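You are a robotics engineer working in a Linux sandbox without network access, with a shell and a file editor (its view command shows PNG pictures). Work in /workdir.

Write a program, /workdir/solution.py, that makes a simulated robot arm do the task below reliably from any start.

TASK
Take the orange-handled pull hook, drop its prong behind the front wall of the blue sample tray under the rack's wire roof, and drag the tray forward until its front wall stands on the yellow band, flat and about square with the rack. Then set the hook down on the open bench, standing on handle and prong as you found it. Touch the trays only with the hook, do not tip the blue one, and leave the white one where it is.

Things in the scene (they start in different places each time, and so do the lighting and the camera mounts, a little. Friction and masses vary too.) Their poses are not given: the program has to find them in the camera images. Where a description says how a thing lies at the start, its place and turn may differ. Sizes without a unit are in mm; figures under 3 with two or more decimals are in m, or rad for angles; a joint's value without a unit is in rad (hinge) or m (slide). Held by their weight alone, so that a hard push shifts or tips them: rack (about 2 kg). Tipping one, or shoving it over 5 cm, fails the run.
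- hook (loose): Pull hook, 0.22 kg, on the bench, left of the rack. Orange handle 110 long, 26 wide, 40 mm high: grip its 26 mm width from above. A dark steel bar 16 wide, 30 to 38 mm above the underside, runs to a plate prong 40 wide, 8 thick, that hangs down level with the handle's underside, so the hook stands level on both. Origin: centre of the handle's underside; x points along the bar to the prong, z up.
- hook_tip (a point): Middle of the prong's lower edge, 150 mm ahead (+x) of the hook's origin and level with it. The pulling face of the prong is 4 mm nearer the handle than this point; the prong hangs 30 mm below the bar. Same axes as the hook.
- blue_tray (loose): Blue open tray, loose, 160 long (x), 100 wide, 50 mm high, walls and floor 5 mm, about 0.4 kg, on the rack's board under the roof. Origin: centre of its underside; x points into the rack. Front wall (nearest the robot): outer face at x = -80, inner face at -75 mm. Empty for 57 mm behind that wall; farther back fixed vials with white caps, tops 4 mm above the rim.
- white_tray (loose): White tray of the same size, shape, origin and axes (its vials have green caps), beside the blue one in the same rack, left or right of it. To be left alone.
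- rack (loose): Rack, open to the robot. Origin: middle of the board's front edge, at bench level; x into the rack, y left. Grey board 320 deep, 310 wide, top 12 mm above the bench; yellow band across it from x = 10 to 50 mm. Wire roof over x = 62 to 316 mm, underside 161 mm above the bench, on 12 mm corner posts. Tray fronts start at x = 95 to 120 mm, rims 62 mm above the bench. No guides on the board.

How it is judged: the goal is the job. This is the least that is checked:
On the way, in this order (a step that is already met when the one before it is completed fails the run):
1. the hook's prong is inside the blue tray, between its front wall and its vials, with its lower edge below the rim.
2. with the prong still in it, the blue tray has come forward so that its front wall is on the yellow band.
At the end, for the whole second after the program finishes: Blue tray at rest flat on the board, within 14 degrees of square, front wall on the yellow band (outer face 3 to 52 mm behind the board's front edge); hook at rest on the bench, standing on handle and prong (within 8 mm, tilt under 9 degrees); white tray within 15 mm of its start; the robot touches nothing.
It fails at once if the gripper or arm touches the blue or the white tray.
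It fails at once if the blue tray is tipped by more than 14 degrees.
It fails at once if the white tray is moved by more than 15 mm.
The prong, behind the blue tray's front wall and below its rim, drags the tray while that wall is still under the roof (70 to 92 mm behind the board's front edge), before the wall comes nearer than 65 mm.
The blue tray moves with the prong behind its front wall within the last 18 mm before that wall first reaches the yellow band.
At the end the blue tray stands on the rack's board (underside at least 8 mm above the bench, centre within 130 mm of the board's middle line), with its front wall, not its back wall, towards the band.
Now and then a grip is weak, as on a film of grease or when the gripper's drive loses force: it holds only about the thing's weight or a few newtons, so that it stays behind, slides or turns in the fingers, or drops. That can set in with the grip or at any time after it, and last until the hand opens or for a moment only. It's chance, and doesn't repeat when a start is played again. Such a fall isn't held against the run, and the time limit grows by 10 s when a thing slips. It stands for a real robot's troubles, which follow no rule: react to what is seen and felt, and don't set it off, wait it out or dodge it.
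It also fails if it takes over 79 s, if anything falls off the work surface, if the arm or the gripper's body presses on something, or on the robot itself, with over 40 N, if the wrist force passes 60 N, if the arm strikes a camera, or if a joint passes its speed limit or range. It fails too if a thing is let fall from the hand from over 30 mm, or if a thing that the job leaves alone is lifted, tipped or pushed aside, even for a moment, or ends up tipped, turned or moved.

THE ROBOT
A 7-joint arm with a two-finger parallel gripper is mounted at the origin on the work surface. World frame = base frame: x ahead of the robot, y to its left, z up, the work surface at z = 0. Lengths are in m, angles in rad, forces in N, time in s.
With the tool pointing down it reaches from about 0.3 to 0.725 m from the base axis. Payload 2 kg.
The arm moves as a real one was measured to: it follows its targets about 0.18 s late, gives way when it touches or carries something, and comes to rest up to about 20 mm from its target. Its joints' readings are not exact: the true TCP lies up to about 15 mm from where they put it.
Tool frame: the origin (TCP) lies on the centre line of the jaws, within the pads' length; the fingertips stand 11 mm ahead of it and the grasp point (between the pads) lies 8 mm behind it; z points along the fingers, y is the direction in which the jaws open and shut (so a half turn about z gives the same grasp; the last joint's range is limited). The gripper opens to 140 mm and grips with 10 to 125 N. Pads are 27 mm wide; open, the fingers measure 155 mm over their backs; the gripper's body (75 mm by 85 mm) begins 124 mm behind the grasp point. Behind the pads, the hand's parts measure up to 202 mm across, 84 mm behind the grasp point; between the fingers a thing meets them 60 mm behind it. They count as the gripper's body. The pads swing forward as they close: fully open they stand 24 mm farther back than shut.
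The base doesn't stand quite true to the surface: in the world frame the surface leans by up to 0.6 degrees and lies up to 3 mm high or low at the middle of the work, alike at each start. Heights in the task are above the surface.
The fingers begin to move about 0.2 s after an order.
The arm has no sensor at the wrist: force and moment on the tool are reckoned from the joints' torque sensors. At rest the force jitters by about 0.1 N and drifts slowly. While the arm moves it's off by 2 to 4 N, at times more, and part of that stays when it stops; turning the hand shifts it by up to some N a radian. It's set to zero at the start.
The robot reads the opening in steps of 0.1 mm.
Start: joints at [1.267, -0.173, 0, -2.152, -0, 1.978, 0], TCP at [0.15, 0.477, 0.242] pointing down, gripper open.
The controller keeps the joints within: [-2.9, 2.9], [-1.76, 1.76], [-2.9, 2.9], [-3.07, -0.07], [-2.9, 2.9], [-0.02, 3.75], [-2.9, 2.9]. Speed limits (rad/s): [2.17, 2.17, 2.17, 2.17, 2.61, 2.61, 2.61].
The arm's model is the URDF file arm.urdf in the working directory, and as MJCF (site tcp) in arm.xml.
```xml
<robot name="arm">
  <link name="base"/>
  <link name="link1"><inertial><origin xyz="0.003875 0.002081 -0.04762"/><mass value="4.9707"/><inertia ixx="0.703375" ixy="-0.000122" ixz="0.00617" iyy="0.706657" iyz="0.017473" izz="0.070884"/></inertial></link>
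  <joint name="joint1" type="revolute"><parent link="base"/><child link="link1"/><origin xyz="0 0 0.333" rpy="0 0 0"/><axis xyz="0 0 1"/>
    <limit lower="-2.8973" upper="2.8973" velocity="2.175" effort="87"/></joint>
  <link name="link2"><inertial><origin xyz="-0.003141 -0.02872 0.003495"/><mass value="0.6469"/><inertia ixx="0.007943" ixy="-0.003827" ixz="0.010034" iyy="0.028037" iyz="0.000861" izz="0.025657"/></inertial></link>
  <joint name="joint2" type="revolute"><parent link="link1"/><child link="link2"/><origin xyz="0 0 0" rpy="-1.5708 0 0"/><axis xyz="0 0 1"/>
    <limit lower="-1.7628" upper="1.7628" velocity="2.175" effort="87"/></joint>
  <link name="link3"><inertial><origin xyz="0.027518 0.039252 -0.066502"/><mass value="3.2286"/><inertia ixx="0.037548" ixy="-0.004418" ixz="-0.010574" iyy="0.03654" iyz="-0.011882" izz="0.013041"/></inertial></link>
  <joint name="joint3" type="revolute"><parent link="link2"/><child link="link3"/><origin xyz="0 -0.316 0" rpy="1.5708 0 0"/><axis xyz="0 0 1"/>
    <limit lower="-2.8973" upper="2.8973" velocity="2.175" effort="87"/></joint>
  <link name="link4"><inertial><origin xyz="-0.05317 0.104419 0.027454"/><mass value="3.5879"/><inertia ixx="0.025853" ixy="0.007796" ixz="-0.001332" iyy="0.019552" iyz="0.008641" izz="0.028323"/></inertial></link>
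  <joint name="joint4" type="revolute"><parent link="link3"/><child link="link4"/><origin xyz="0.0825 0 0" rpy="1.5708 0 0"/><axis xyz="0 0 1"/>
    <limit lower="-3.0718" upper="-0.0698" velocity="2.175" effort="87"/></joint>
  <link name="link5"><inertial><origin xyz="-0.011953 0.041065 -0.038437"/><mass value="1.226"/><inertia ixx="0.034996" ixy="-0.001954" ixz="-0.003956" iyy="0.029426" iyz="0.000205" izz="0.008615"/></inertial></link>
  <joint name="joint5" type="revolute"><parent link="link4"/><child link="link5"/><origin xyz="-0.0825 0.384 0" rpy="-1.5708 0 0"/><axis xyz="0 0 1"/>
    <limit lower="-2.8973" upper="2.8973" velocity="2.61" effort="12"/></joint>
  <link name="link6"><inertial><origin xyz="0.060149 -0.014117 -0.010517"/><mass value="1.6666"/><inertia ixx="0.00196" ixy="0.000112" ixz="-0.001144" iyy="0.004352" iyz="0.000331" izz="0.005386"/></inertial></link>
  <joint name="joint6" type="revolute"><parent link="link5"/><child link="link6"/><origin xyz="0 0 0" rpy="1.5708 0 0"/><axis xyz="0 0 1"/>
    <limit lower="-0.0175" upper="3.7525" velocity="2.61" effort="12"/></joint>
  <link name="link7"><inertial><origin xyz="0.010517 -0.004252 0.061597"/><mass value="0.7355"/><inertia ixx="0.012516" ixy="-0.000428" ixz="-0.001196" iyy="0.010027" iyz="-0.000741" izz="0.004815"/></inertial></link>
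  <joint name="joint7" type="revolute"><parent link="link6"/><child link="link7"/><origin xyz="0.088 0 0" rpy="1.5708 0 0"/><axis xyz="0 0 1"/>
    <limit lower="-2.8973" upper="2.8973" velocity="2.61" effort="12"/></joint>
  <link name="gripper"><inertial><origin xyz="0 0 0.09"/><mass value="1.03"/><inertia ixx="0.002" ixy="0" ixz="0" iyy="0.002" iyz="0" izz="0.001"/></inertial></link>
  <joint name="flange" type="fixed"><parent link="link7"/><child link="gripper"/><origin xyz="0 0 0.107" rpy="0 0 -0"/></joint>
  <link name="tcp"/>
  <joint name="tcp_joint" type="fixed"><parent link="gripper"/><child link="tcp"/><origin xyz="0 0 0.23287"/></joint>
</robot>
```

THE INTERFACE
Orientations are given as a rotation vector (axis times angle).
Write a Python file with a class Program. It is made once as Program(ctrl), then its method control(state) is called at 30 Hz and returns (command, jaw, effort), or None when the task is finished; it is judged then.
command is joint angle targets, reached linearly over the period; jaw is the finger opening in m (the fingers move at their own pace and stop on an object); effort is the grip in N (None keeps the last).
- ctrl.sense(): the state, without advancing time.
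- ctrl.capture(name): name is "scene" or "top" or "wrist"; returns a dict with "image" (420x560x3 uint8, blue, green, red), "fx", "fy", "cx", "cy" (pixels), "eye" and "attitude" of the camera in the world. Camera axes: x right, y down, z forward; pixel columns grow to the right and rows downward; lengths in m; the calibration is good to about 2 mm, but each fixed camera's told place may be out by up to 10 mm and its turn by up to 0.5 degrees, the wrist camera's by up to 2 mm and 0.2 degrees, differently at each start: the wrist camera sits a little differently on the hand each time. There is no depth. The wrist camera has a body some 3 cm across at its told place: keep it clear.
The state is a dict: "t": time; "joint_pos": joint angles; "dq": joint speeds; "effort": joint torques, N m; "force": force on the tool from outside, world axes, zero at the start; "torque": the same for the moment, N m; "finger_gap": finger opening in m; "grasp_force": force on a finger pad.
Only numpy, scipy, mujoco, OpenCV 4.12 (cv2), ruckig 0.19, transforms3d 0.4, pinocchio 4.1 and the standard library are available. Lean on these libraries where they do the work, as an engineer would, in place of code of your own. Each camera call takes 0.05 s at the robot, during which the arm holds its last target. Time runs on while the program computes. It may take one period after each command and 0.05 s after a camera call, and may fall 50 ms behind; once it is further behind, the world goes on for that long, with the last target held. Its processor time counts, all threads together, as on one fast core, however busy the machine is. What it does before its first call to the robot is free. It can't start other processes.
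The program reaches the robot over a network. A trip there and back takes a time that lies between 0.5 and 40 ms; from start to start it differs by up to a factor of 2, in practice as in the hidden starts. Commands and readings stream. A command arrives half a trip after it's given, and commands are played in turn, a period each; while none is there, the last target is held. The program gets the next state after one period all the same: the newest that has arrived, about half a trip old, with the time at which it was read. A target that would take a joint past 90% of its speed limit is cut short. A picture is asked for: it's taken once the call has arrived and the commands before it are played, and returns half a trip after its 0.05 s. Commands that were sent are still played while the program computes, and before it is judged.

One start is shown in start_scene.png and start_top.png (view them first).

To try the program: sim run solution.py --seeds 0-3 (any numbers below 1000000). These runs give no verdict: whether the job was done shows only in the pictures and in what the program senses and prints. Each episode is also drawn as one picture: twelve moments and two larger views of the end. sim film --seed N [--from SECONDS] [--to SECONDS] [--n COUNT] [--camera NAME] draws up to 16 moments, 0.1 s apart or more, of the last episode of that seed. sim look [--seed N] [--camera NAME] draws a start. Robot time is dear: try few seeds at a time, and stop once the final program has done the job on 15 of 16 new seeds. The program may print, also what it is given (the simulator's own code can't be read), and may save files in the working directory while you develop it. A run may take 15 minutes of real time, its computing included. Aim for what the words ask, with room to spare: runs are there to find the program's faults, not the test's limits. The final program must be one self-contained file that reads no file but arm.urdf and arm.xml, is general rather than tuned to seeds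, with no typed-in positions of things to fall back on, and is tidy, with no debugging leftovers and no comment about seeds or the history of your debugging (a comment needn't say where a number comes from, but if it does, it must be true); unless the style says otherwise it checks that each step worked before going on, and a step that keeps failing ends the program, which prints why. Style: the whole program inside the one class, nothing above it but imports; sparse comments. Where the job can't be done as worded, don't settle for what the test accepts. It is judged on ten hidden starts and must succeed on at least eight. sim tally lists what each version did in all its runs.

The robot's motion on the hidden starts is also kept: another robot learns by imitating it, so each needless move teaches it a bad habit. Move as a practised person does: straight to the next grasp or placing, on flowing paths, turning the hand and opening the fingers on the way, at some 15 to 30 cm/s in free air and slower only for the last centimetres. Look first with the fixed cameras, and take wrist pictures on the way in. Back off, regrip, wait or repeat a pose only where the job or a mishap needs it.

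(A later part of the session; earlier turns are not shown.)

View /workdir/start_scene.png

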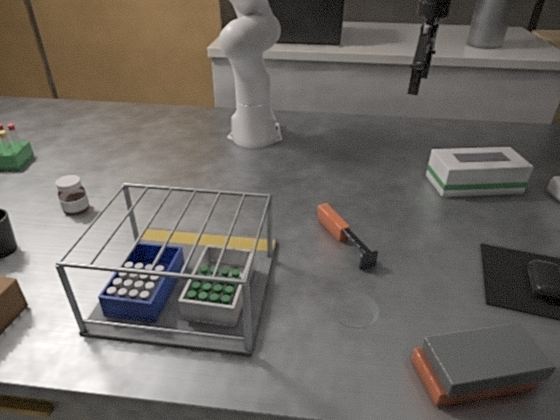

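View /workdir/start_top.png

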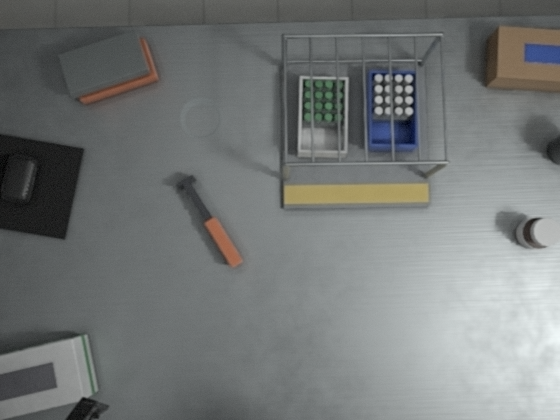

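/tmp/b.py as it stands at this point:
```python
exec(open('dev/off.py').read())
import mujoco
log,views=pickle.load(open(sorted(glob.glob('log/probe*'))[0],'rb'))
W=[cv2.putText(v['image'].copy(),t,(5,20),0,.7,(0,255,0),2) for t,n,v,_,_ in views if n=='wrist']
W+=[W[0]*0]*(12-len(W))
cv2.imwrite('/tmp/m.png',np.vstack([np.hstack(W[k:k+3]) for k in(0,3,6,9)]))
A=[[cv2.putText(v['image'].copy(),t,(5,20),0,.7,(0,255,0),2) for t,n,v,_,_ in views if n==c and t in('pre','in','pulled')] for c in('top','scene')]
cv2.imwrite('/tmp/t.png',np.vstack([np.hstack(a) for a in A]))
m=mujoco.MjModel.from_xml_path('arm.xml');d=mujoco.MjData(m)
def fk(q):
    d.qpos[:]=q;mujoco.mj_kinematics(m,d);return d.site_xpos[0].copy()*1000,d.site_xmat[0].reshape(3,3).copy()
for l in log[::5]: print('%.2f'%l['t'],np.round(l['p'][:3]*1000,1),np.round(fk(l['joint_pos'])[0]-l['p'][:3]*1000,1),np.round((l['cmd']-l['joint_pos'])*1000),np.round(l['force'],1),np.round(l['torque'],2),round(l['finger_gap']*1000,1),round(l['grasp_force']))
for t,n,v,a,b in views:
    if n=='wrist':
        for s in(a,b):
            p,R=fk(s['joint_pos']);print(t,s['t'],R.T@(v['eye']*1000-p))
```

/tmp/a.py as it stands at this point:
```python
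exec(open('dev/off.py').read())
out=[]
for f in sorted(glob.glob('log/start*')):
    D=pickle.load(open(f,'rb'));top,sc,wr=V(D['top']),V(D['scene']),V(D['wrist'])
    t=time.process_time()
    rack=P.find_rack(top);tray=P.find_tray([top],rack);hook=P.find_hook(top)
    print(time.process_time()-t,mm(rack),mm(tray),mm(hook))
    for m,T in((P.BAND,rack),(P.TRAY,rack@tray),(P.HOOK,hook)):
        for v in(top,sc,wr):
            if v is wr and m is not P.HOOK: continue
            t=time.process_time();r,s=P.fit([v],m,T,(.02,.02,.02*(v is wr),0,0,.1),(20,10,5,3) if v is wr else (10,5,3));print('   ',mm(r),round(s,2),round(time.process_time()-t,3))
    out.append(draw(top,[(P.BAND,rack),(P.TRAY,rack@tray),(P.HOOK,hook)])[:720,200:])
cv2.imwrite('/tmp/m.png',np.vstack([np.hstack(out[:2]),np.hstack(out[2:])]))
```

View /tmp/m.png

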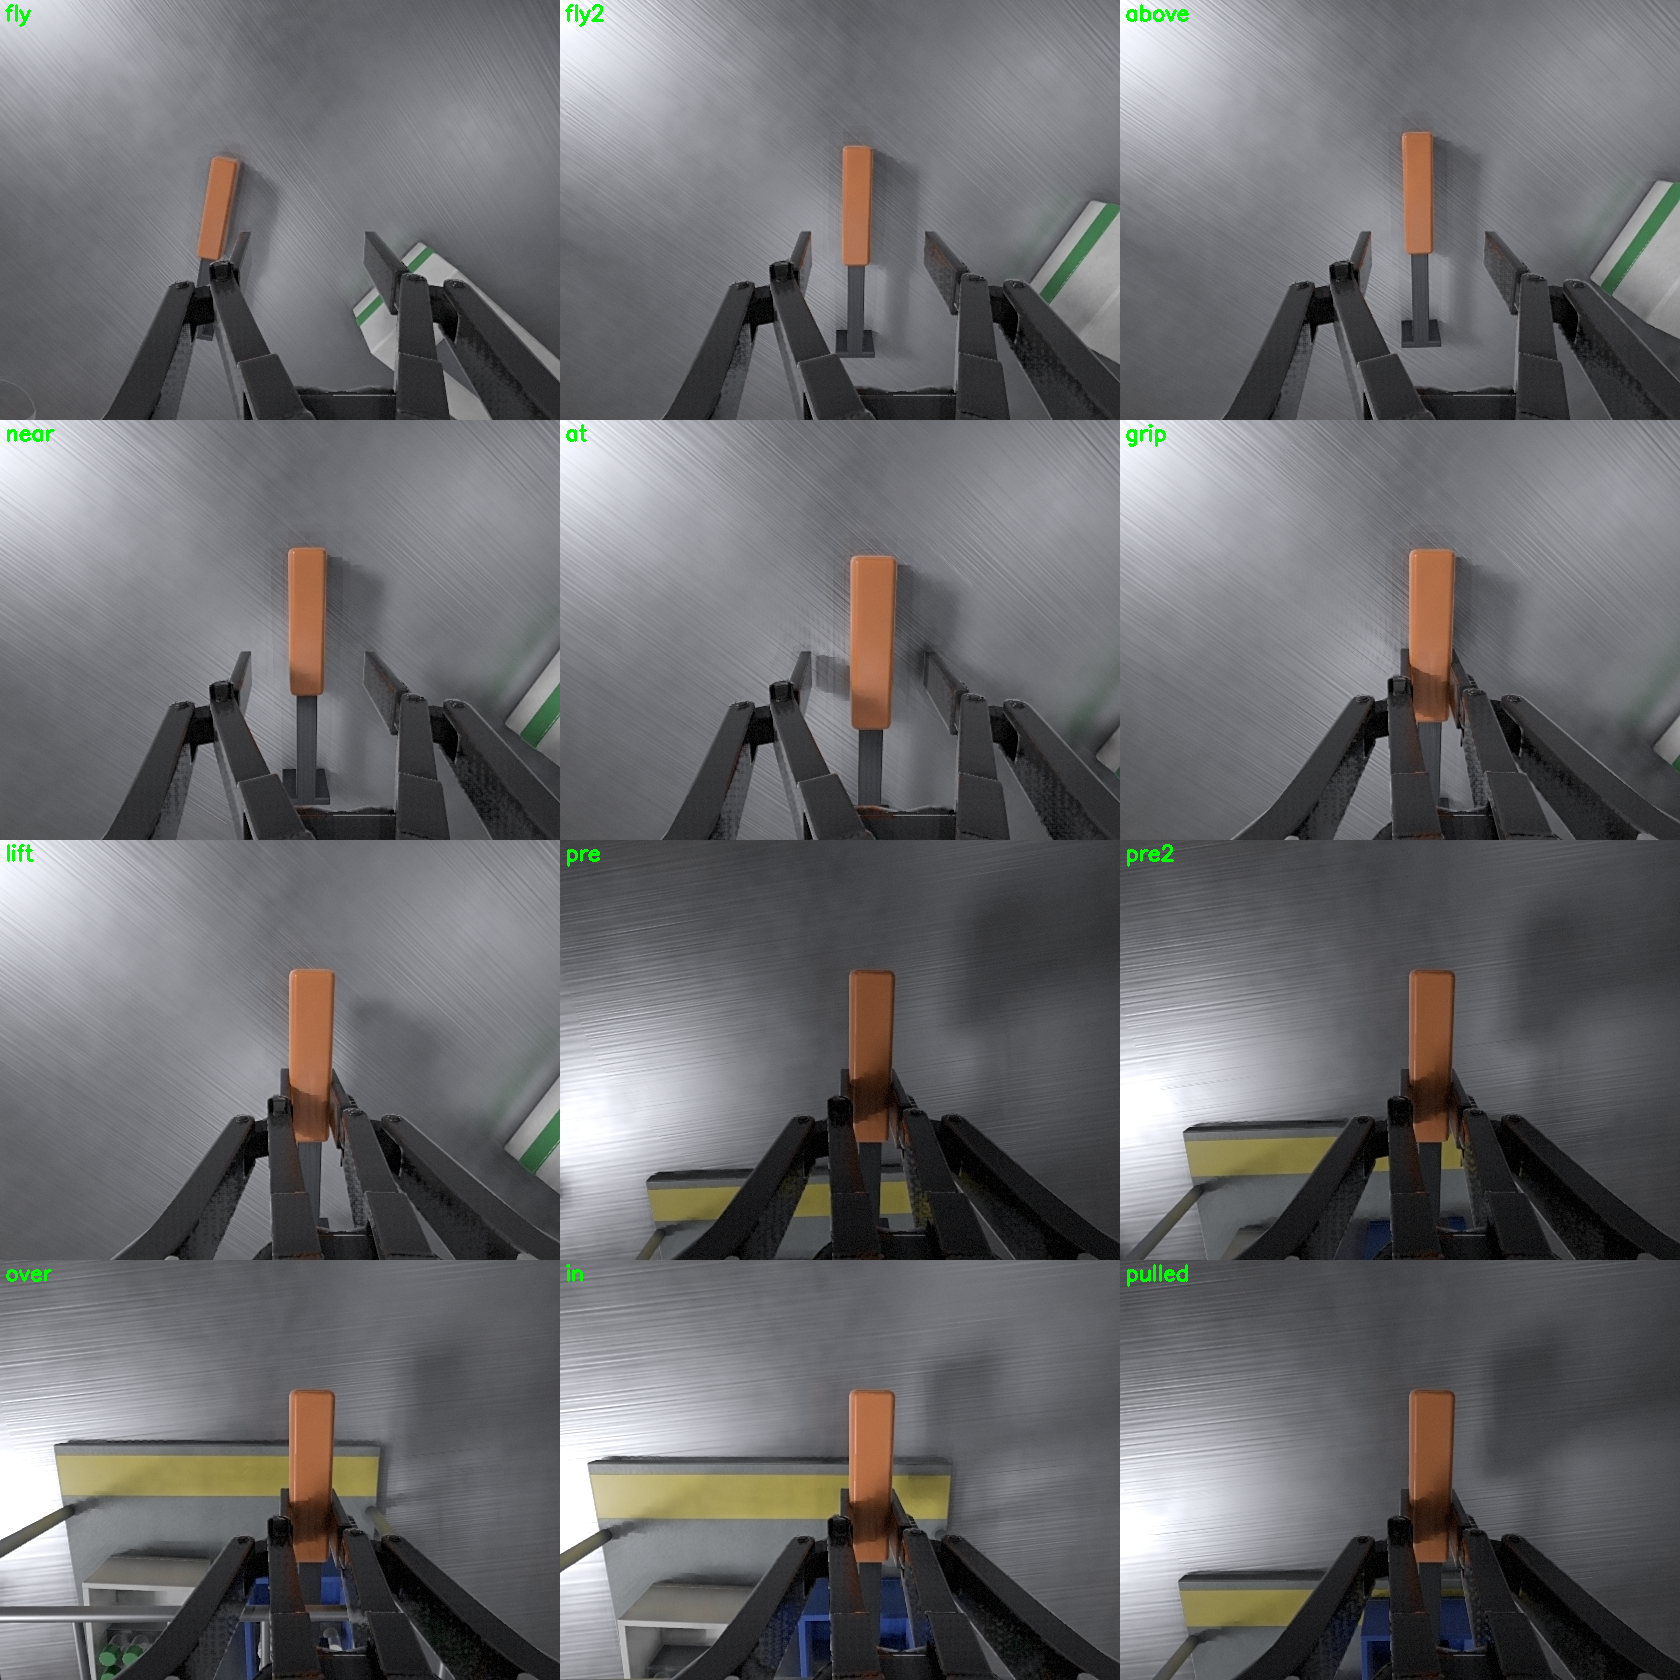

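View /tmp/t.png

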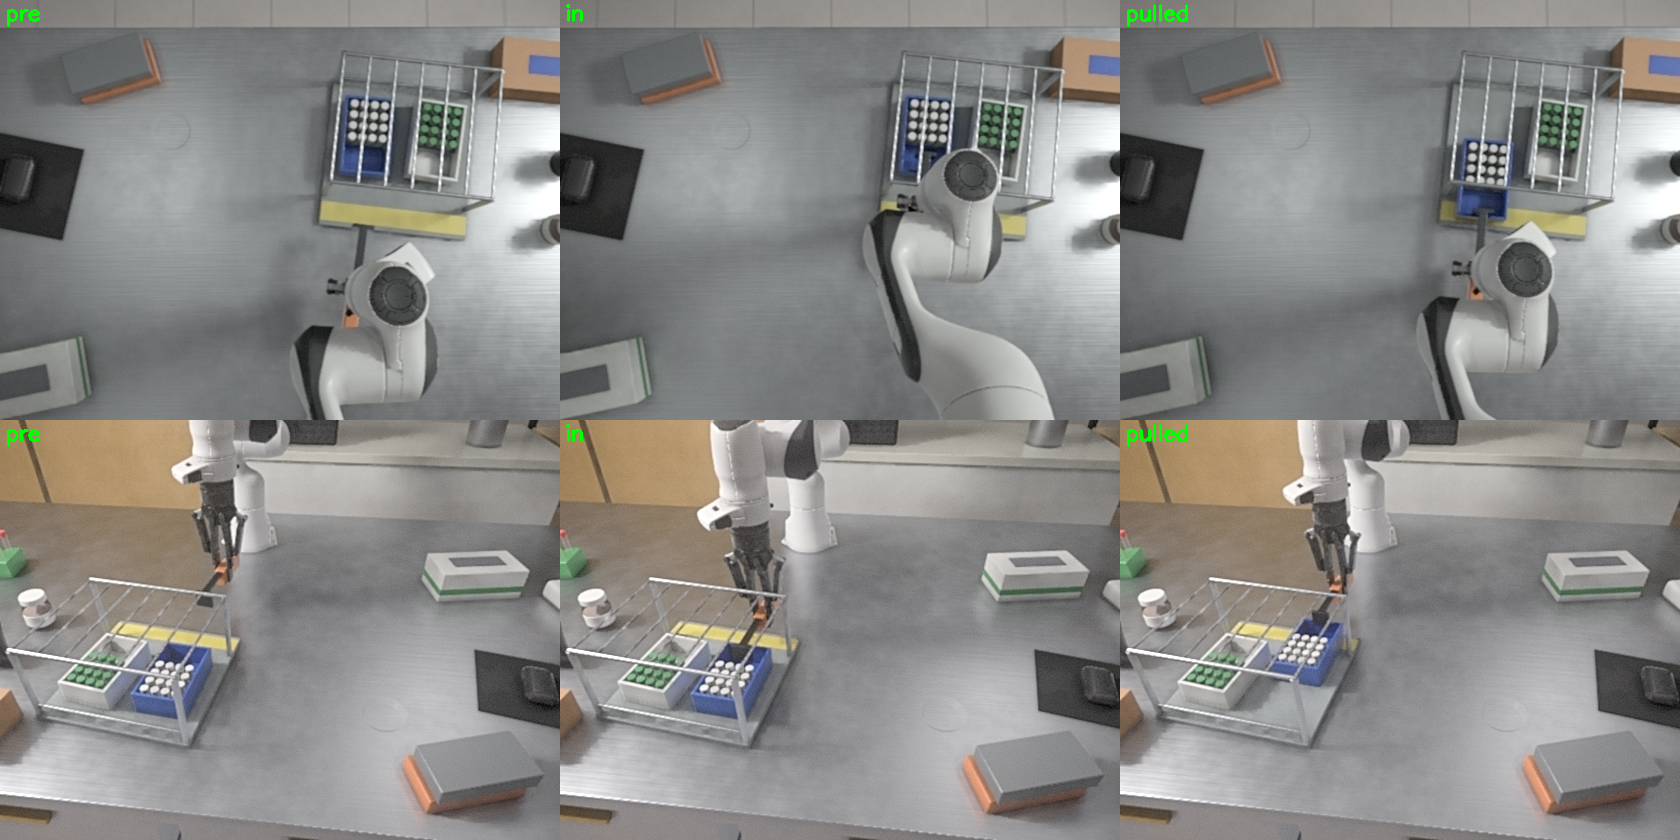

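```bash
cd /workdir; cat > /tmp/b.py <<'E'
exec(open('dev/off.py').read())
import mujoco
from scipy.signal import savgol_filter
m=mujoco.MjModel.from_xml_path('arm.xml');d=mujoco.MjData(m)
def fk(q):
    d.qpos[:]=q;mujoco.mj_kinematics(m,d);T=np.eye(4);T[:3,3]=d.site_xpos[0];T[:3,:3]=d.site_xmat[0].reshape(3,3)*[1,-1,-1];return T
out=[]
for f in sorted(glob.glob('log/probe*')):
    log,views=pickle.load(open(f,'rb'))
    t=np.array([l['t'] for l in log]);q=np.array([l['joint_pos'] for l in log]);dq=np.array([l['dq'] for l in log]);c=np.array([l['cmd'] for l in log])
    ddq=np.gradient(savgol_filter(dq,7,2,axis=0),t,axis=0)
    for j in range(7):
        k=abs(dq[:,j])>.015
        A=np.c_[dq[:,j],np.sign(dq[:,j]),ddq[:,j],np.ones(len(t))][k];y=(c-q)[k,j]
        x=np.linalg.lstsq(A,y,rcond=None)[0];print(j,k.sum(),x,np.std(A@x-y).round(4))
    F=np.array([l['force'] for l in log]);M=np.array([l['torque'] for l in log])
    Rs=np.array([fk(a)[:3,:3] for a in q]);F=np.einsum('nij,ni->nj',Rs,F);M=np.einsum('nij,ni->nj',Rs,M)
    for a,b in((3,6.5),(8.6,12),(12,16),(17,19)):
        k=(t>a)&(t<b);print(a,b,F[k].mean(0),np.polyfit(F[k,0],M[k,1],1),(M[k,1]+.18*F[k,0]).mean().round(3),(M[k,1]+.18*F[k,0]).std().round(3))
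    top=V(views[1][2]);rack=P.find_rack(top);hook=P.find_hook(top);print(mm(rack),mm(hook))
    for tag,n,v,a,b in views:
        if n!='wrist':continue
        v=V(v)
        if tag in('fly','fly2','above','near','at','grip'):
            for sp in(1e-4,.03):
                T,s=P.fit([v],P.HOOK,hook,(.02,.02,.01,sp,sp,.05),(24,12,5,3));print(tag,mm(T),round(s,2))
            if tag in('above','near'): out.append(draw(v,[(P.HOOK,T)],4)[440:1600,1020:1420])
        if tag in('pre','pre2','over','in','pulled'):
            for sp in(1e-4,.03):
                T,s=P.fit([v],P.BAND,rack,(.02,.02,.01,sp,sp,.05),(24,12,5,3));print(tag,mm(T),round(s,2))
        if tag in('grip','lift','pre','pre2','over','in','pulled'):
            H=fk(b['joint_pos']);T,s=P.fit([v],P.HOOK,H@P.frame([-.025,0,-.021]),(.01,.01,.01,.01,.1,.03),(10,5,3));print('     hand',tag,mm(np.linalg.inv(H)@T),round(s,2))
cv2.imwrite('/tmp/m.png',np.hstack(out))
E
python /tmp/b.py
```

View /tmp/m.png

```text
0 212 [ 0.1973  0.0128  0.0148 -0.0081] 0.0039
1 258 [ 0.2506  0.0198  0.0368 -0.019 ] 0.0124
2 152 [0.1998 0.0108 0.0254 0.0131] 0.0024
3 267 [0.2711 0.0152 0.034  0.0035] 0.0145
4 48 [0.2548 0.0186 0.017  0.0059] 0.0037
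5 235 [ 0.204   0.0263  0.0215 -0.0061] 0.0064
6 183 [ 0.3129  0.0161  0.0081 -0.0015] 0.0064
3 6.5 [ 0.1957 -0.8239 -1.1485] [-0.1697  0.0471] 0.049 0.019
8.6 12 [ 1.4293 -1.8965 -3.2157] [-0.1512  0.0644] 0.106 0.058
12 16 [ 2.2999 -3.1382 -2.8743] [-0.1634  0.0837] 0.122 0.032
17 19 [ 3.5232 -3.6956 -3.2542] [-0.1844  0.08  ] 0.065 0.075
[519.4 -85.    0.   -6.9   0.    0. ] [348.6 357.9   0.   39.7   0.    0. ]
fly [359.6 360.1  -8.5  41.5  -0.   -0. ] 0.62
fly [359.8 358.3  -1.7  41.9  -4.1  -5.1] 0.75
fly2 [352.9 357.    6.6  41.4  -0.   -0. ] 0.87
fly2 [353.2 357.    1.6  41.4  -2.7  -0.4] 0.97
above [352.5 355.9   7.6  41.4  -0.   -0. ] 0.87
above [353.7 356.7   1.   41.4  -2.8  -0.7] 0.98
near [351.  356.    7.7  41.5  -0.    0. ] 0.77
near [352.1 357.7   0.4  41.4  -2.9   0.1] 0.94
at [350.5 357.7   1.5  41.7   0.    0. ] 0.75
at [350.7 358.3   1.5  41.6  -2.6   0.9] 0.79
grip [351.  357.5   2.6  41.8  -0.    0. ] 0.55
grip [351.6 358.4   1.7  41.5  -2.7   0.4] 0.6
     hand grip [-25.2   0.8 -20.2   0.1  -2.5   0.3] 0.62
     hand lift [-24.7   0.8 -20.    0.1  -2.6   0.2] 0.62
pre [ 547.5 -113.2  -18.6   -5.4   -0.     0. ] 0.44
pre [ 545.2 -115.9  -16.5   -3.    -4.     2.4] 0.66
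     hand pre [-25.1   0.7 -20.   -0.   -2.5   0.3] 0.58
pre2 [524.5 -89.9  11.6  -4.9  -0.   -0. ] 0.49
pre2 [526.7 -90.8   8.   -5.5  -0.7  -0.8] 0.47
     hand pre2 [-25.2   0.8 -19.8   0.1  -2.2   0.4] 0.54
over [523.9 -96.3  10.1  -5.3  -0.   -0. ] 0.7
over [524.4 -95.4   8.9  -5.5  -0.6  -1. ] 0.7
     hand over [-25.    0.7 -20.3  -0.   -2.4   0.2] 0.54
in [524.  -95.1   9.7  -5.1  -0.   -0. ] 0.64
in [524.3 -94.1   9.   -5.4  -0.5  -0.9] 0.64
     hand in [-25.1   0.8 -20.3   0.   -2.4   0.3] 0.49
pulled [524.3 -88.5  11.6  -4.8  -0.   -0. ] 0.41
pulled [526.7 -89.1   8.2  -5.4  -0.8  -0.8] 0.42
     hand pulled [-25.    0.7 -21.2  -0.1  -3.3   0.2] 0.53
0 223 [ 0.2034  0.0095  0.016  -0.0095] 0.0063
1 250 [ 0.257   0.0217  0.0399 -0.0193] 0.015
2 145 [0.1877 0.0127 0.0224 0.0118] 0.0025
3 241 [0.2603 0.0176 0.0363 0.0021] 0.015
4 43 [0.2336 0.0164 0.0134 0.0081] 0.0072
5 231 [ 0.2263  0.0219  0.0216 -0.0049] 0.0085
6 181 [0.2515 0.0177 0.0137 0.0006] 0.0099
3 6.5 [-1.6105  2.0638 -0.1731] [-0.0465  0.0391] -0.176 0.17
8.6 12 [-1.4382  1.389  -2.2023] [-0.0773  0.0168] -0.131 0.136
12 16 [-2.2462  1.3512 -2.0827] [-0.0723 -0.0195] -0.261 0.154
17 19 [-1.4295  1.0991 -2.1414] [-0.0912 -0.1659] -0.293 0.189
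[464.7  23.1   0.    6.3   0.    0. ] [361.3 312.2   0.   18.    0.    0. ]
fly [377.6 291.6 -29.6  20.7  -0.   -0. ] 0.26
fly [366.9 288.3 -18.7  21.7   0.5  -3. ] 0.31
fly2 [381.7 298.7   5.8  19.   -0.   -0. ] 0.75
fly2 [382.2 298.5  -0.3  19.1  -3.1  -0.3] 0.85
above [381.1 298.    6.3  19.   -0.   -0. ] 0.84
above [381.7 298.    0.5  19.1  -2.9  -0.2] 0.9
near [378.1 297.2   1.5  19.1   0.    0. ] 0.81
near [379.7 297.6   0.7  19.1  -2.7  -0.1] 0.92
at [377.6 301.4 -28.7  18.6   0.   -0. ] 0.38
at [376.1 298.4   4.8  20.2  13.1   1.6] 0.6
grip [403.9 313.3 -45.1  30.6   0.    0. ] 0.2
grip [378.5 298.    3.8  30.8   9.3   4.6] 0.26
     hand grip [-23.9  -1.1 -20.4   0.3  -2.7   0.2] 0.57
     hand lift [-23.6  -0.9 -20.    0.3  -2.8   0.2] 0.57
pre [488.6   4.3   4.8   7.9  -0.   -0. ] 0.47
pre [489.5   5.1   3.4   7.5  -1.3  -0.6] 0.47
     hand pre [-24.4  -1.2 -20.1   0.2  -2.9   0.2] 0.55
pre2 [481.8   7.5  11.9   7.7  -0.   -0. ] 0.49
pre2 [483.    7.9  10.    7.2  -0.4  -0.7] 0.5
     hand pre2 [-24.   -1.1 -20.5   0.2  -2.9   0.2] 0.58
over [483.8   0.4   6.5   7.6  -0.   -0. ] 0.91
over [484.1   0.9   5.4   7.5  -0.9  -0.4] 0.91
     hand over [-25.1  -1.  -19.8   0.8   3.    0.4] 0.51
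in [483.6   1.5   6.6   7.7  -0.   -0. ] 0.89
in [483.9   2.6   5.3   7.4  -1.1  -0.8] 0.89
     hand in [-24.1  -1.4 -20.    0.2  -2.8  -0.2] 0.46
pulled [480.6   8.1  11.8   8.   -0.   -0. ] 0.44
pulled [483.    8.1   8.7   7.3  -0.4  -0.9] 0.42
     hand pulled [-24.8  -1.1 -20.3   0.1  -2.6   0.3] 0.5
```

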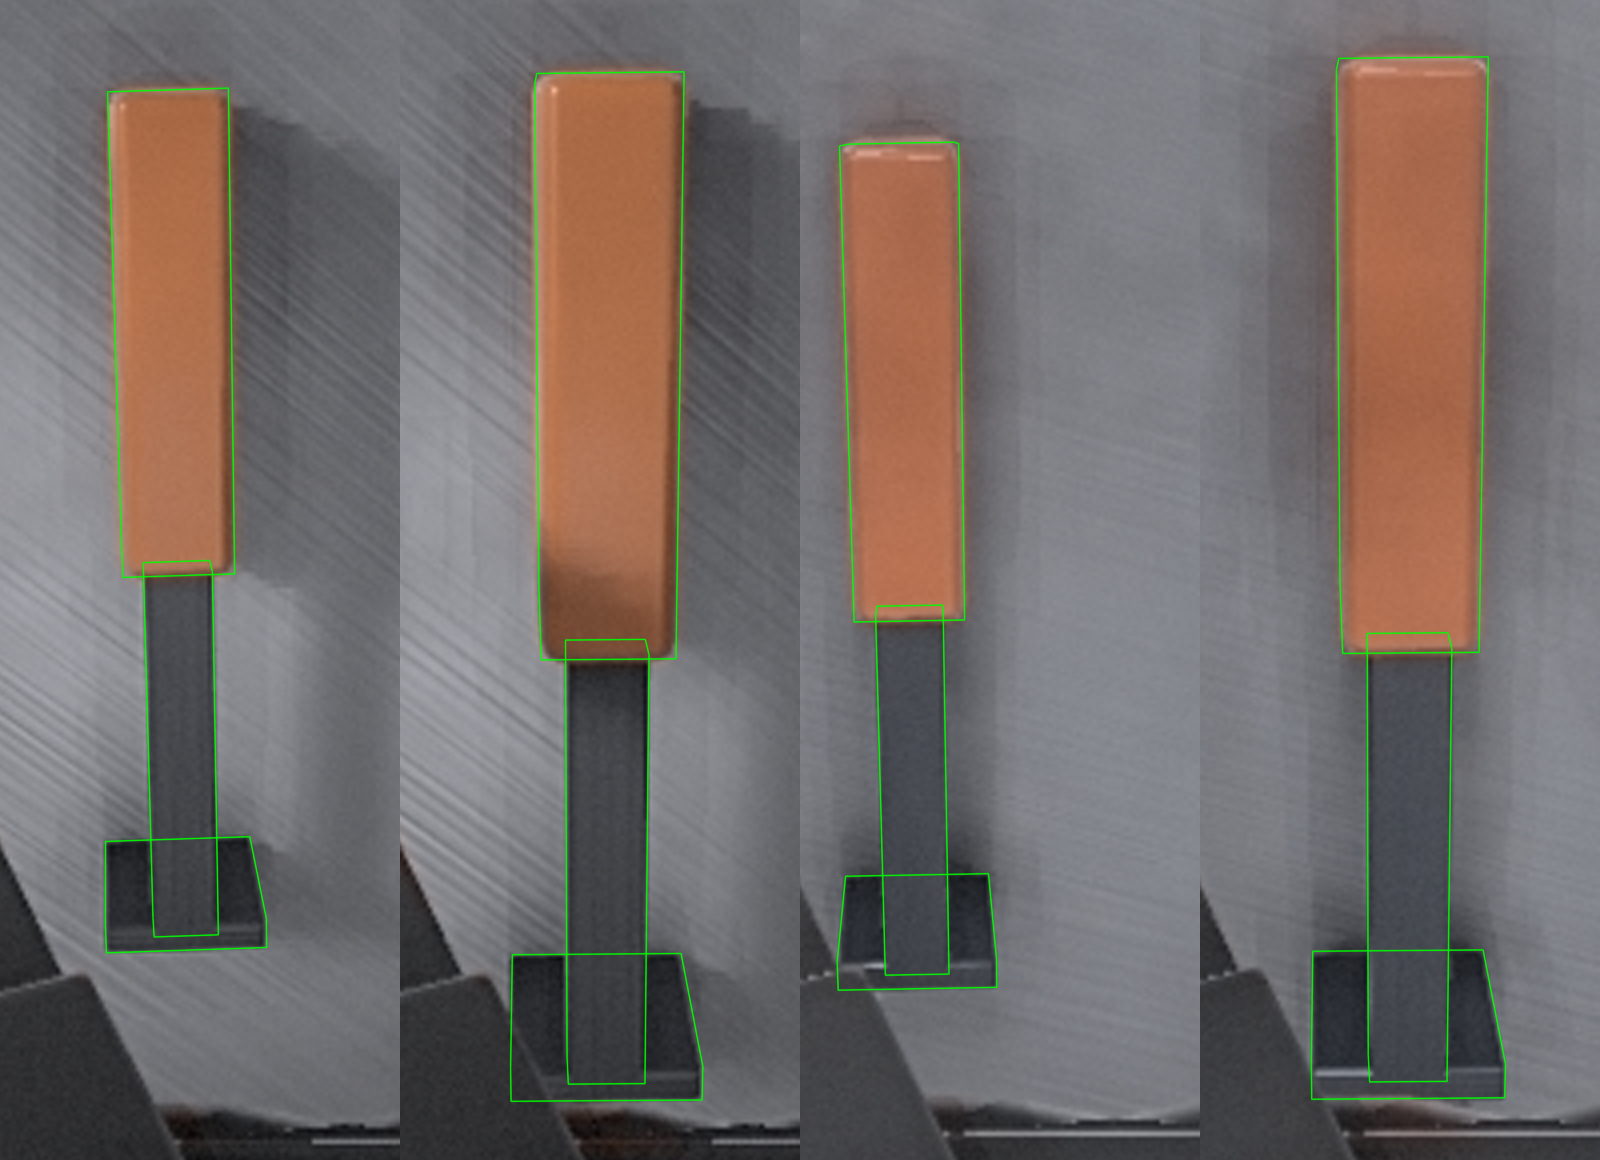

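```bash
cd /workdir; cat > /tmp/b.py <<'E'
exec(open('dev/off.py').read())
from scipy.optimize import least_squares
from scipy.spatial.transform import Rotation
for f in sorted(glob.glob('log/start*')):
    D=pickle.load(open(f,'rb'));top=V(D['top']);rack=P.find_rack(top)
    m,_=P.edges(top,P.BAND,rack,4);p=P.apply(np.linalg.inv(rack),P.unproject(top,m[:,5:],.012))*1000
    e=abs(m[:,1])>.1549;print('top len',np.median(p[e&(m[:,1]>0),1])-np.median(p[e&(m[:,1]<0),1]),'wid',np.median(p[~e&(m[:,0]>.03),0])-np.median(p[~e&(m[:,0]<.03),0]))
def hook_model(r): return [((-.055+r,-.013+r,r),(.055-r,.013-r,.04-r))]
for f in sorted(glob.glob('log/probe*')):
    log,views=pickle.load(open(f,'rb'))
    top=V(views[1][2]);rack=P.find_rack(top);hook=P.find_hook(top)
    W={t:V(v) for t,n,v,a,b in views if n=='wrist'}
    T,s=P.fit([W['over']],P.BAND,rack,(.02,.02,.01,.01,.01,.05),(24,12,5,3))
    for t in('pre','pre2','over','in','pulled'):
        v=W[t];m,_=P.edges(v,P.BAND,T,10);p=P.apply(np.linalg.inv(T),P.unproject(v,m[:,5:],T[2,3]+.012))*1000
        e=abs(m[:,1])>.1549
        print(t,'ends',np.round(p[e&(m[:,1]>0),1],1),np.round(p[e&(m[:,1]<0),1],1))
        print('    front',np.round(p[~e&(m[:,0]<.03),0],1));print('    back',np.round(p[~e&(m[:,0]>.03),0],1))
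E
python /tmp/b.py
```

```text
top len 309.50006461664003 wid 40.17810611986905
top len 308.8488473670924 wid 40.19054821837964
top len 307.1506390485447 wid 40.15171156709546
top len 309.71014632730146 wid 40.246053780377544
pre ends [] [-149.2 -148.8 -149.2 -148.5 -149.5 -148.8 -148.4 -148.4]
    front [12.9 12.9 13.  13.  12.3 12.3 12.3 21.6 11.4 11.4 10.7 10.6]
    back [51.1 51.1 52.4 52.8 52.9 49.1 53.9 53.6 53.5 54.1 54.6]
pre2 ends [] [-150.9 -150.6 -150.5 -150.8 -150.8 -150.4 -150.7 -150.5]
    front [12.  11.8 11.4 11.4 11.  11.3 11.  11.5 11.3 10.9 11.3]
    back [51.5 50.8 51.  43.2 51.8 51.9 52.  52.3 52.7 52.4 52.8 52.6 52.5]
over ends [155.3 155.  155.  155.  155.  155.  155.  155.1 155.3 155.4 155.1 155.  155.1] []
    front [ 9.9  9.6 10.   9.6  9.9 10.   9.9 10.  10.1 10.1 10.  10.  10.  10.   9.7  9.9  9.9 10.  10.  10. ]
    back [49.9 49.6 50.  43.7 50.2 49.8 50.1 50.5 50.  49.9 50.3 50.3 50.3 50.3 50.4 50.4 50.4 50.4 50.5 50.6]
in ends [156.1 156.3 156.1 156.3 156.2 156.3 156.6 156.3 156.3 156.2 156.1 156.1 156.  156.1] []
    front [10.   9.7  9.9 10.   9.9 10.   9.8 10.   9.8  9.9  9.8  9.6  9.6  9.8  9.2  9.8  9.5  9.5]
    back [49.2 49.2 48.6 46.4 50.1 50.  49.9 49.9 50.3 50.3 50.3 50.4 50.4 50.4 50.5 50.8 50.3 50.9]
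pulled ends [] [-149.3 -149.  -149.2 -148.9 -149.2 -149.2 -149.3 -148.7 -149.1 -149.2]
    front [11.9 11.6 11.8 11.5 11.5 11.4 11.7 11.3 10.9 10.1]
    back [49.7 52.4 52.5 52.3 52.7 52.4 53.1 52.9]
pre ends [156.5 157.6] [-151.  -151.3 -151.6 -150.9 -151.2 -150.9 -150.9 -150.9 -151. ]
    front [14.6 13.9 14.5 14.5 13.6 14.  13.8 13.4 13.1 13. ]
    back [54.6 54.1 52.  54.3 54.4 55.2 52.2 55.6 55.7 55.8 56.2]
pre2 ends [144.8 145. ] [-152.5 -152.5 -152.8 -152.5 -152.7 -152.7 -152.5 -152.4 -152.6 -152.4]
    front [12.5 12.8 12.5 12.4 12.4 12.  12.4 12.4 12.6 11.9 12.4 16.6]
    back [52.4 52.4 53.  53.5 46.3 53.5 53.2 53.9 53.6 53.7 54.  54.1 53.8]
over ends [155.1 155.2 155.2 155.2 155.1 155.2 155.1 155.1 155.1 155.1 155.5 155.2 154.8] [-155.9 -155.6 -155.9 -155.5 -155.5 -155.5 -155.5 -155.4 -155.5 -155.2 -155.4 -155.4 -155.4]
    front [ 9.7  9.9  9.8  9.9  9.7  9.9  9.6  9.9  9.7  9.7  9.9 10.   9.6  9.7  9.9 10.   9.9 10.   9.7 10.  10. ]
    back [50.5 50.5 49.9 50.2 50.3 50.3 50.7 50.4 50.4 50.3 50.3 50.4 50.4 50.4 50.4 50.8 50.5 50.5 50.7 50.4]
in ends [156.5 156.4 156.3 156.2 156.2 156.2 156.6 156.3 156.5 156.5 156.8 156.3 156.6 156.3] [-154.5 -155.  -154.8 -155.  -154.7 -154.9 -154.6 -154.7 -154.4 -154.6 -154.3 -154.5 -154.3 -154.5]
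    front [ 9.8  9.7 10.  10.   9.7  9.9  9.9  9.9  9.9 10.   9.9  9.9 10.   9.9  9.9  9.8  9.9  9.9  9.6  9.5  9.2]
    back [50.2 50.3 50.2 45.6 43.2 50.4 50.4 50.5 50.8 50.8 50.8 50.8 50.8 50.9 50.9 50.9 50.9 51.  51.  50.9]
pulled ends [] [-151.6 -151.6 -151.8 -151.6 -151.8 -151.5 -151.8 -151.4 -151.4 -151.7]
    front [12.5 12.5 12.4 12.4 12.3 12.7 12.  12.3 11.7 11.1]
    back [43.4 53.8 53.8 53.9 53.9 54.3 54. ]
```

```bash
cd /workdir; cat > dev/ident.py <<'E'
import numpy as np,pickle,glob,mujoco
from scipy.signal import savgol_filter
from scipy.optimize import lsq_linear
np.set_printoptions(precision=2,suppress=True,linewidth=160)
m=mujoco.MjModel.from_xml_path('arm.xml');d=mujoco.MjData(m);m.opt.gravity[:]=0
def dyn(q,dq):
    d.qpos[:]=q;d.qvel[:]=dq;mujoco.mj_forward(m,d);M=np.zeros((7,7))
    for i in range(7): mujoco.mj_mulM(m,d,M[i],np.eye(7)[i])
    J=np.zeros((6,7));mujoco.mj_jacBody(m,d,J[:3],J[3:],m.body('gripper').id);return M,d.qfrc_bias.copy(),J
for f in sorted(glob.glob('log/probe*')):
  log,_=pickle.load(open(f,'rb'))
  t=np.array([l['t'] for l in log]);q=np.array([l['joint_pos'] for l in log]);dq=np.array([l['dq'] for l in log]);c=np.array([l['cmd'] for l in log])
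  ddq=np.gradient(savgol_filter(dq,5,2,axis=0),t,axis=0)
  for delay in(.03,.05,.07,.09):
    cd=np.array([np.interp(t-delay,t,c[:,j]) for j in range(7)]).T
    A=[];y=[]
    for i in range(len(t)):
        M,b,J=dyn(q[i],dq[i]);e=cd[i]-q[i]
        row=np.c_[np.diag(e),-np.diag(dq[i]),J[:3].T@J[:3]@e,J[3:].T@J[3:]@e,-J[:3].T@J[:3]@dq[i],-J[3:].T@J[3:]@dq[i],-np.diag(np.sign(dq[i])),np.eye(7),-J[2]*(t[i]>8.3)]
        k=abs(dq[i])>.015;A.append(row[k]);y.append((M@ddq[i]+b)[k])
    A=np.vstack(A);y=np.concatenate(y)
    x0=np.r_[40,30,50,25,35,25,10,4,6,5,5,3,2,1,400,15,37,2,np.zeros(14),2.2]
    w=np.r_[np.ones(7)*.05,np.ones(7)*.3,.001,.05,.02,.3,np.zeros(14),10]
    x=np.linalg.lstsq(np.vstack([A,np.diag(w)]),np.r_[y,w*x0],rcond=None)[0]
    print(delay,np.std(A@x-y).round(3),y.std().round(2),x[:7],x[7:14],x[14:18],'\n    ',x[18:25],x[25:])
E
python dev/ident.py
```

```text
0.03 0.216 0.61 [18.55 16.54 37.14  4.11 18.77  9.54 11.87] [4.85 3.95 6.13 1.83 3.52 1.93 0.81] [193.06   2.95  28.16   1.23] 
     [0.41 0.63 0.83 0.31 0.57 0.17 0.27] [-0.03  0.21 -0.06  0.05  0.07  0.04  0.11  2.07]
0.05 0.197 0.61 [25.07 17.7  39.87  5.97 21.05 11.64 12.07] [5.45 4.17 6.01 2.21 3.5  2.05 0.94] [222.8    5.17  30.3    1.52] 
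     [0.5  0.67 0.85 0.36 0.62 0.24 0.29] [ 0.01  0.33 -0.1  -0.05  0.05  0.02  0.09  2.08]
0.07 0.175 0.61 [32.45 18.74 43.2   8.8  23.56 14.36 11.95] [5.95 4.4  5.89 2.74 3.43 2.17 1.1 ] [261.95   8.41  32.83   1.87] 
     [0.6  0.72 0.89 0.42 0.66 0.35 0.31] [ 0.06  0.48 -0.14 -0.18  0.01 -0.01  0.07  2.1 ]
0.09 0.162 0.61 [38.91 19.81 47.58 12.79 26.26 17.45 10.95] [6.12 4.63 5.7  3.41 3.32 2.21 1.23] [310.92  12.22  35.32   2.11] 
     [0.69 0.78 0.95 0.5  0.69 0.47 0.33] [ 0.09  0.67 -0.18 -0.33 -0.05 -0.04  0.04  2.12]
0.03 0.229 0.62 [19.71 14.45 46.44  4.1  16.67  9.39  6.88] [5.89 3.88 6.3  1.89 3.04 1.82 0.55] [191.12   4.46  27.4    1.56] 
     [0.19 0.53 1.14 0.34 0.37 0.23 0.21] [ 0.19  0.15 -0.05  0.1  -0.05  0.05  0.08  2.12]
0.05 0.207 0.62 [25.52 15.58 48.67  5.56 17.34 11.29  7.95] [6.3  4.07 6.07 2.18 3.01 1.94 0.73] [219.91   6.32  29.78   1.81] 
     [0.25 0.57 1.13 0.38 0.39 0.29 0.24] [ 0.25  0.25 -0.1   0.01 -0.04  0.03  0.08  2.13]
0.07 0.183 0.62 [32.01 16.71 51.02  7.66 17.94 13.63  9.02] [6.58 4.26 5.79 2.58 2.96 2.06 0.92] [257.66   8.78  32.75   2.07] 
     [0.31 0.62 1.13 0.44 0.42 0.37 0.28] [ 0.31  0.39 -0.15 -0.12 -0.03 -0.    0.07  2.14]
0.09 0.17 0.62 [38.12 17.91 54.27 10.44 18.65 16.27  9.03] [6.58 4.44 5.41 3.03 2.91 2.12 0.99] [305.81  11.28  36.19   2.17] 
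     [0.37 0.68 1.14 0.51 0.45 0.45 0.3 ] [ 0.37  0.56 -0.22 -0.27 -0.03 -0.04  0.05  2.16]
```

```bash
cd /workdir; cat > dev/tune.py <<'E'
import numpy as np,pickle,glob,mujoco
from multiprocessing import Pool
from scipy.optimize import minimize
np.set_printoptions(precision=3,suppress=True,linewidth=160)
xml=open('arm.xml').read()
def make(fr):
    m=mujoco.MjModel.from_xml_string(xml);m.opt.gravity[:]=0;m.opt.timestep=1/300;m.opt.integrator=3
    m.dof_frictionloss[:]=fr;m.dof_damping[:]=Kd;m.dof_solref[:]=[.007,1];m.dof_solimp[:,:2]=[.99,.999];return m,mujoco.MjData(m)
Kq=np.array([40,30,50,25,35,25,10.]);Kd=np.array([4,6,5,5,3,2,1.]);Kx=np.r_[[400]*3,[15]*3];Dx=np.r_[[37]*3,[2]*3]
def sim(law,q0,n,fr,bias,delay):
    m,d=make(fr);d.qpos[:]=q0;mujoco.mj_forward(m,d);C=[q0]*8;Q=[];J=np.zeros((6,7));b=m.body('gripper').id
    for i in range(n):
        Q.append(d.qpos.copy());C.append(law(i,Q[-1]))
        for k in range(10):
            s=len(C)-1+k/10-delay*30;a=int(s);c=C[a]+(s-a)*(C[min(a+1,len(C)-1)]-C[a])
            mujoco.mj_jacBody(m,d,J[:3],J[3:],b);e=c-d.qpos
            d.qfrc_applied[:]=Kq*e+J.T@(Kx*(J@e)-Dx*(J@d.qvel))+bias-2.2*J[2]*(i>235)
            mujoco.mj_step(m,d)
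    return np.array(Q)
m0,d0=make(0)
def fk(Q):
    o=[]
    for q in Q: d0.qpos[:]=q;mujoco.mj_kinematics(m0,d0);o.append(d0.site_xpos[0]*1000)
    return np.array(o)
logs=[pickle.load(open(f,'rb'))[0] for f in sorted(glob.glob('log/probe*'))]
FR=np.array([.5,.9,.8,.7,.6,.5,.28]);BI=np.array([.2,.7,-.3,-.3,-.1,0,.05])
def replay(x):
    r=[]
    for log in logs:
        t=np.array([l['t'] for l in log]);tt=np.arange(t[0],t[-1],1/30)
        c=np.array([l['cmd'] for l in log])[np.searchsorted(t,tt+1e-3)-1];q=np.array([l['joint_pos'] for l in log])
        Q=sim(lambda i,_:c[i],q[0],len(tt),FR*x[0],BI*x[1],x[2]);q=np.array([np.interp(tt,t,q[:,j]) for j in range(7)]).T
        r.append(np.sqrt(((fk(Q)-fk(q))**2).sum(1).mean()))
    return r
def test(p):
    a,b,f,kp,ki,lag=p;res=[]
    for log,fs,dl in((logs[0],1.2,.05),(logs[1],.8,.07)):
        R=np.array([l['ref'] for l in log]);V=np.diff(R,axis=0,prepend=R[:1])*30;A=np.diff(V,axis=0,prepend=V[:1])*30;trim=np.zeros(7)
        def law(i,q):
            e=R[max(i-int(lag),0)]-q;trim[:]+=ki/30*e
            return R[i]+a*V[i]+b*A[i]+f*np.tanh(V[i]/.03)+kp*e+trim
        Q=sim(law,R[0],len(R),FR*fs,BI,dl);e=np.linalg.norm(fk(Q)[int(lag):]-fk(R)[:-int(lag)],axis=1)
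        still=abs(V[:-int(lag)]).max(1)<.02;res+=[np.sqrt((e**2).mean()),e.max(),np.sqrt((e[still]**2).mean()),e[still].max()]
    return np.array(res)
if __name__=='__main__':
  with Pool(4) as P:
    X=[(f,b,dl) for f in(.8,1,1.2) for b in(.5,1) for dl in(.04,.06,.08)]
    for x,r in zip(X,P.map(replay,X)):print(x,np.array(r))
    X=[(a,b,f,kp,ki,lag) for a,lag in((.15,3),(.12,4),(.09,5)) for b in(0,.01,.02) for f in(.006,.012) for kp in(0,.5,1) for ki in(1,2.5)]
    r=P.map(test,X)
    for k in np.argsort([x[[0,2,4,6]].sum() for x in r])[:25]:print(X[k],r[k].round(1))
E
OMP_NUM_THREADS=1 python dev/tune.py
```

```text
(0.8, 0.5, 0.04) [9.769 9.774]
(0.8, 0.5, 0.06) [7.838 8.037]
(0.8, 0.5, 0.08) [6.047 6.416]
(0.8, 1, 0.04) [9.683 9.69 ]
(0.8, 1, 0.06) [7.69  7.903]
(0.8, 1, 0.08) [5.801 6.207]
(1, 0.5, 0.04) [9.225 9.063]
(1, 0.5, 0.06) [7.271 7.294]
(1, 0.5, 0.08) [5.456 5.636]
(1, 1, 0.04) [9.092 8.955]
(1, 1, 0.06) [7.066 7.125]
(1, 1, 0.08) [5.131 5.371]
(1.2, 0.5, 0.04) [8.81  8.459]
(1.2, 0.5, 0.06) [6.856 6.685]
(1.2, 0.5, 0.08) [5.052 5.032]
(1.2, 1, 0.04) [8.643 8.318]
(1.2, 1, 0.06) [6.604 6.469]
(1.2, 1, 0.08) [4.653 4.691]
(0.09, 0, 0.006, 1, 2.5, 5) [ 4.5 12.6  2.1  3.4  3.7 11.7  2.1  6.3]
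(0.09, 0.01, 0.006, 1, 2.5, 5) [ 5.  13.3  2.   5.4  4.1 11.4  1.7  4.9]
(0.15, 0.01, 0.006, 1, 2.5, 3) [ 4.5 12.4  2.2  3.8  3.9 10.6  2.4  7.4]
(0.12, 0.01, 0.006, 1, 2.5, 4) [ 4.8 12.9  2.3  5.5  3.9 10.9  2.   5.2]
(0.12, 0, 0.006, 1, 2.5, 4) [ 4.4 12.4  2.2  5.   3.9 11.2  2.7  8.8]
(0.09, 0, 0.006, 1, 1, 5) [ 5.1 15.7  2.2  4.   4.1 14.7  2.1  4.3]
(0.15, 0.01, 0.006, 1, 1, 3) [ 5.1 15.8  2.2  4.4  4.2 13.9  2.3  5.3]
(0.12, 0, 0.006, 1, 1, 4) [ 5.  15.3  2.2  4.5  4.3 14.2  2.6  6.9]
(0.12, 0.01, 0.006, 1, 1, 4) [ 5.4 16.3  2.7  4.5  4.3 14.4  2.2  4.5]
(0.15, 0.02, 0.006, 1, 2.5, 3) [ 5.2 13.2  2.5  7.2  4.6 13.1  2.4  8.2]
(0.12, 0.02, 0.006, 1, 2.5, 4) [ 5.6 13.8  2.1  8.3  5.  13.6  2.2  7.6]
(0.09, 0.01, 0.006, 1, 1, 5) [ 5.6 16.7  2.7  4.6  4.5 15.1  2.1  3.7]
(0.15, 0, 0.006, 1, 2.5, 3) [ 4.6 11.7  2.9  8.2  4.4 11.   3.2  9.9]
(0.09, 0.02, 0.006, 1, 2.5, 5) [ 5.9 14.1  1.8  6.9  5.4 14.1  2.1  8.3]
(0.15, 0, 0.006, 1, 1, 3) [ 5.2 14.7  3.   5.2  4.6 13.9  2.9  7.9]
(0.09, 0, 0.006, 0.5, 2.5, 5) [ 5.5 14.   2.6  5.4  4.8 13.7  3.   6.9]
(0.15, 0.02, 0.006, 1, 1, 3) [ 5.8 17.1  2.8  6.2  4.8 14.3  2.5  7.3]
(0.12, 0.02, 0.006, 1, 1, 4) [ 6.2 17.7  2.6  7.1  5.2 14.9  2.2  6.5]
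(0.09, 0, 0.012, 1, 2.5, 5) [ 5.5 15.3  2.8  5.   5.  15.6  2.9  8.7]
(0.09, 0.02, 0.006, 1, 1, 5) [ 6.5 18.3  2.2  6.1  5.6 15.6  2.   6.5]
(0.12, 0.01, 0.012, 1, 2.5, 4) [ 5.8 15.3  2.9  6.1  5.3 14.9  2.8  7.2]
(0.12, 0.01, 0.006, 0.5, 2.5, 4) [ 6.  14.5  3.   6.2  5.  14.2  2.8  7.9]
(0.09, 0.01, 0.012, 1, 2.5, 5) [ 6.1 15.8  2.8  6.4  5.5 15.3  2.5  6.8]
(0.15, 0.01, 0.006, 0.5, 2.5, 3) [ 5.6 13.6  2.9  6.9  5.  13.6  3.4  8. ]
(0.12, 0, 0.006, 0.5, 2.5, 4) [ 5.5 13.3  3.1  6.2  5.  13.4  3.5  9.2]
```

```bash
cd /workdir; sed -i 's/for f in(.8,1,1.2) for b in(.5,1) for dl in(.04,.06,.08)/for f in(1,1.2,1.4) for b in(1,) for dl in(.1,.12,.14)/; s/(logs\[0\],1.2,.05),(logs\[1\],.8,.07)/(logs[0],1.4,.10),(logs[1],1.0,.13)/; s/for a,lag in((.15,3),(.12,4),(.09,5)) for b in(0,.01,.02) for f in(.006,.012) for kp in(0,.5,1) for ki in(1,2.5)/for a,lag in((.12,5),(.09,5),(.09,6),(.06,6),(.03,7),(0,7),(0,8)) for b in(0,.01) for f in(.005,.01) for kp in(.3,.7) for ki in(1,2)/' dev/tune.py; OMP_NUM_THREADS=1 python dev/tune.py
```

```text
(1, 1, 0.1) [3.45  3.808]
(1, 1, 0.12) [2.588 2.785]
(1, 1, 0.14) [3.271 2.938]
(1.2, 1, 0.1) [2.979 3.118]
(1.2, 1, 0.12) [2.302 2.243]
(1.2, 1, 0.14) [3.307 2.819]
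(1.4, 1, 0.1) [2.797 2.804]
(1.4, 1, 0.12) [2.465 2.271]
(1.4, 1, 0.14) [3.678 3.168]
(0.03, 0, 0.005, 0.7, 1, 7) [ 4.1 11.6  2.   4.1  3.3  9.7  2.1  5.5]
(0.09, 0.01, 0.005, 0.7, 2, 5) [3.9 9.4 2.2 5.2 3.3 9.1 2.2 6.8]
(0, 0, 0.005, 0.7, 2, 8) [4.  9.3 2.1 4.3 3.3 9.3 2.2 6.3]
(0.03, 0, 0.005, 0.7, 2, 7) [3.9 9.4 1.8 4.1 3.4 9.6 2.7 6.7]
(0, 0, 0.005, 0.7, 1, 8) [ 4.4 12.4  2.5  4.8  3.2  9.7  1.8  5.3]
(0.09, 0.01, 0.005, 0.7, 1, 5) [ 4.4 10.9  2.6  4.7  3.2  9.3  1.8  6.5]
(0, 0, 0.005, 0.7, 1, 7) [ 3.5 10.   2.2  3.3  3.8 12.1  2.6  5.3]
(0.06, 0.01, 0.005, 0.7, 2, 6) [ 4.3 10.4  2.2  5.8  3.6  9.4  2.2  6.5]
(0.06, 0, 0.005, 0.7, 2, 6) [ 3.7  9.7  1.9  5.1  3.7 10.6  3.2  7.2]
(0, 0, 0.005, 0.7, 2, 7) [ 3.3 10.5  2.1  5.9  4.  12.   3.2  6.9]
(0, 0, 0.01, 0.7, 1, 7) [ 4.   9.9  2.1  3.9  3.9 10.8  2.7  5.4]
(0.06, 0, 0.005, 0.7, 1, 6) [ 4.1 10.4  2.2  4.4  3.6  9.6  2.9  5.7]
(0, 0, 0.01, 0.7, 2, 7) [ 3.8  9.9  2.   6.1  4.2 11.9  3.2  6.8]
(0.03, 0.01, 0.005, 0.7, 2, 7) [ 4.7 12.1  2.   6.6  4.1 11.4  2.4  6.1]
(0, 0.01, 0.005, 0.7, 1, 7) [ 4.3 12.9  2.3  5.2  4.1 13.9  2.6  5.5]
(0, 0, 0.005, 0.3, 1, 7) [ 4.1 10.9  2.4  4.4  4.1 13.3  2.7  7.4]
(0.06, 0.01, 0.005, 0.7, 1, 6) [ 4.7 12.2  2.8  5.8  3.6  9.9  2.2  6.6]
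(0.03, 0.01, 0.005, 0.7, 1, 7) [ 5.  13.1  2.5  6.4  3.9 11.6  2.2  5.9]
(0, 0.01, 0.005, 0.7, 2, 7) [ 4.2 12.4  2.4  4.9  4.3 12.8  3.   8.2]
(0.03, 0, 0.005, 0.3, 1, 7) [ 5.1 14.7  2.6  4.8  3.8 10.5  2.4  6.1]
(0.03, 0, 0.01, 0.7, 1, 7) [ 5.  13.7  2.4  4.8  4.  11.6  2.6  5.9]
(0, 0.01, 0.005, 0.7, 1, 8) [ 5.2 13.9  2.4  6.3  4.2 12.9  2.2  5.9]
(0.03, 0, 0.005, 0.3, 2, 7) [ 4.9 11.5  3.   7.6  3.8  9.7  2.4  7.7]
(0, 0.01, 0.005, 0.7, 2, 8) [ 5.  13.1  2.   6.5  4.5 12.8  2.7  7.5]
(0.09, 0, 0.005, 0.7, 2, 6) [ 4.8 12.   2.2  6.2  4.1 10.7  3.2  7.9]
```

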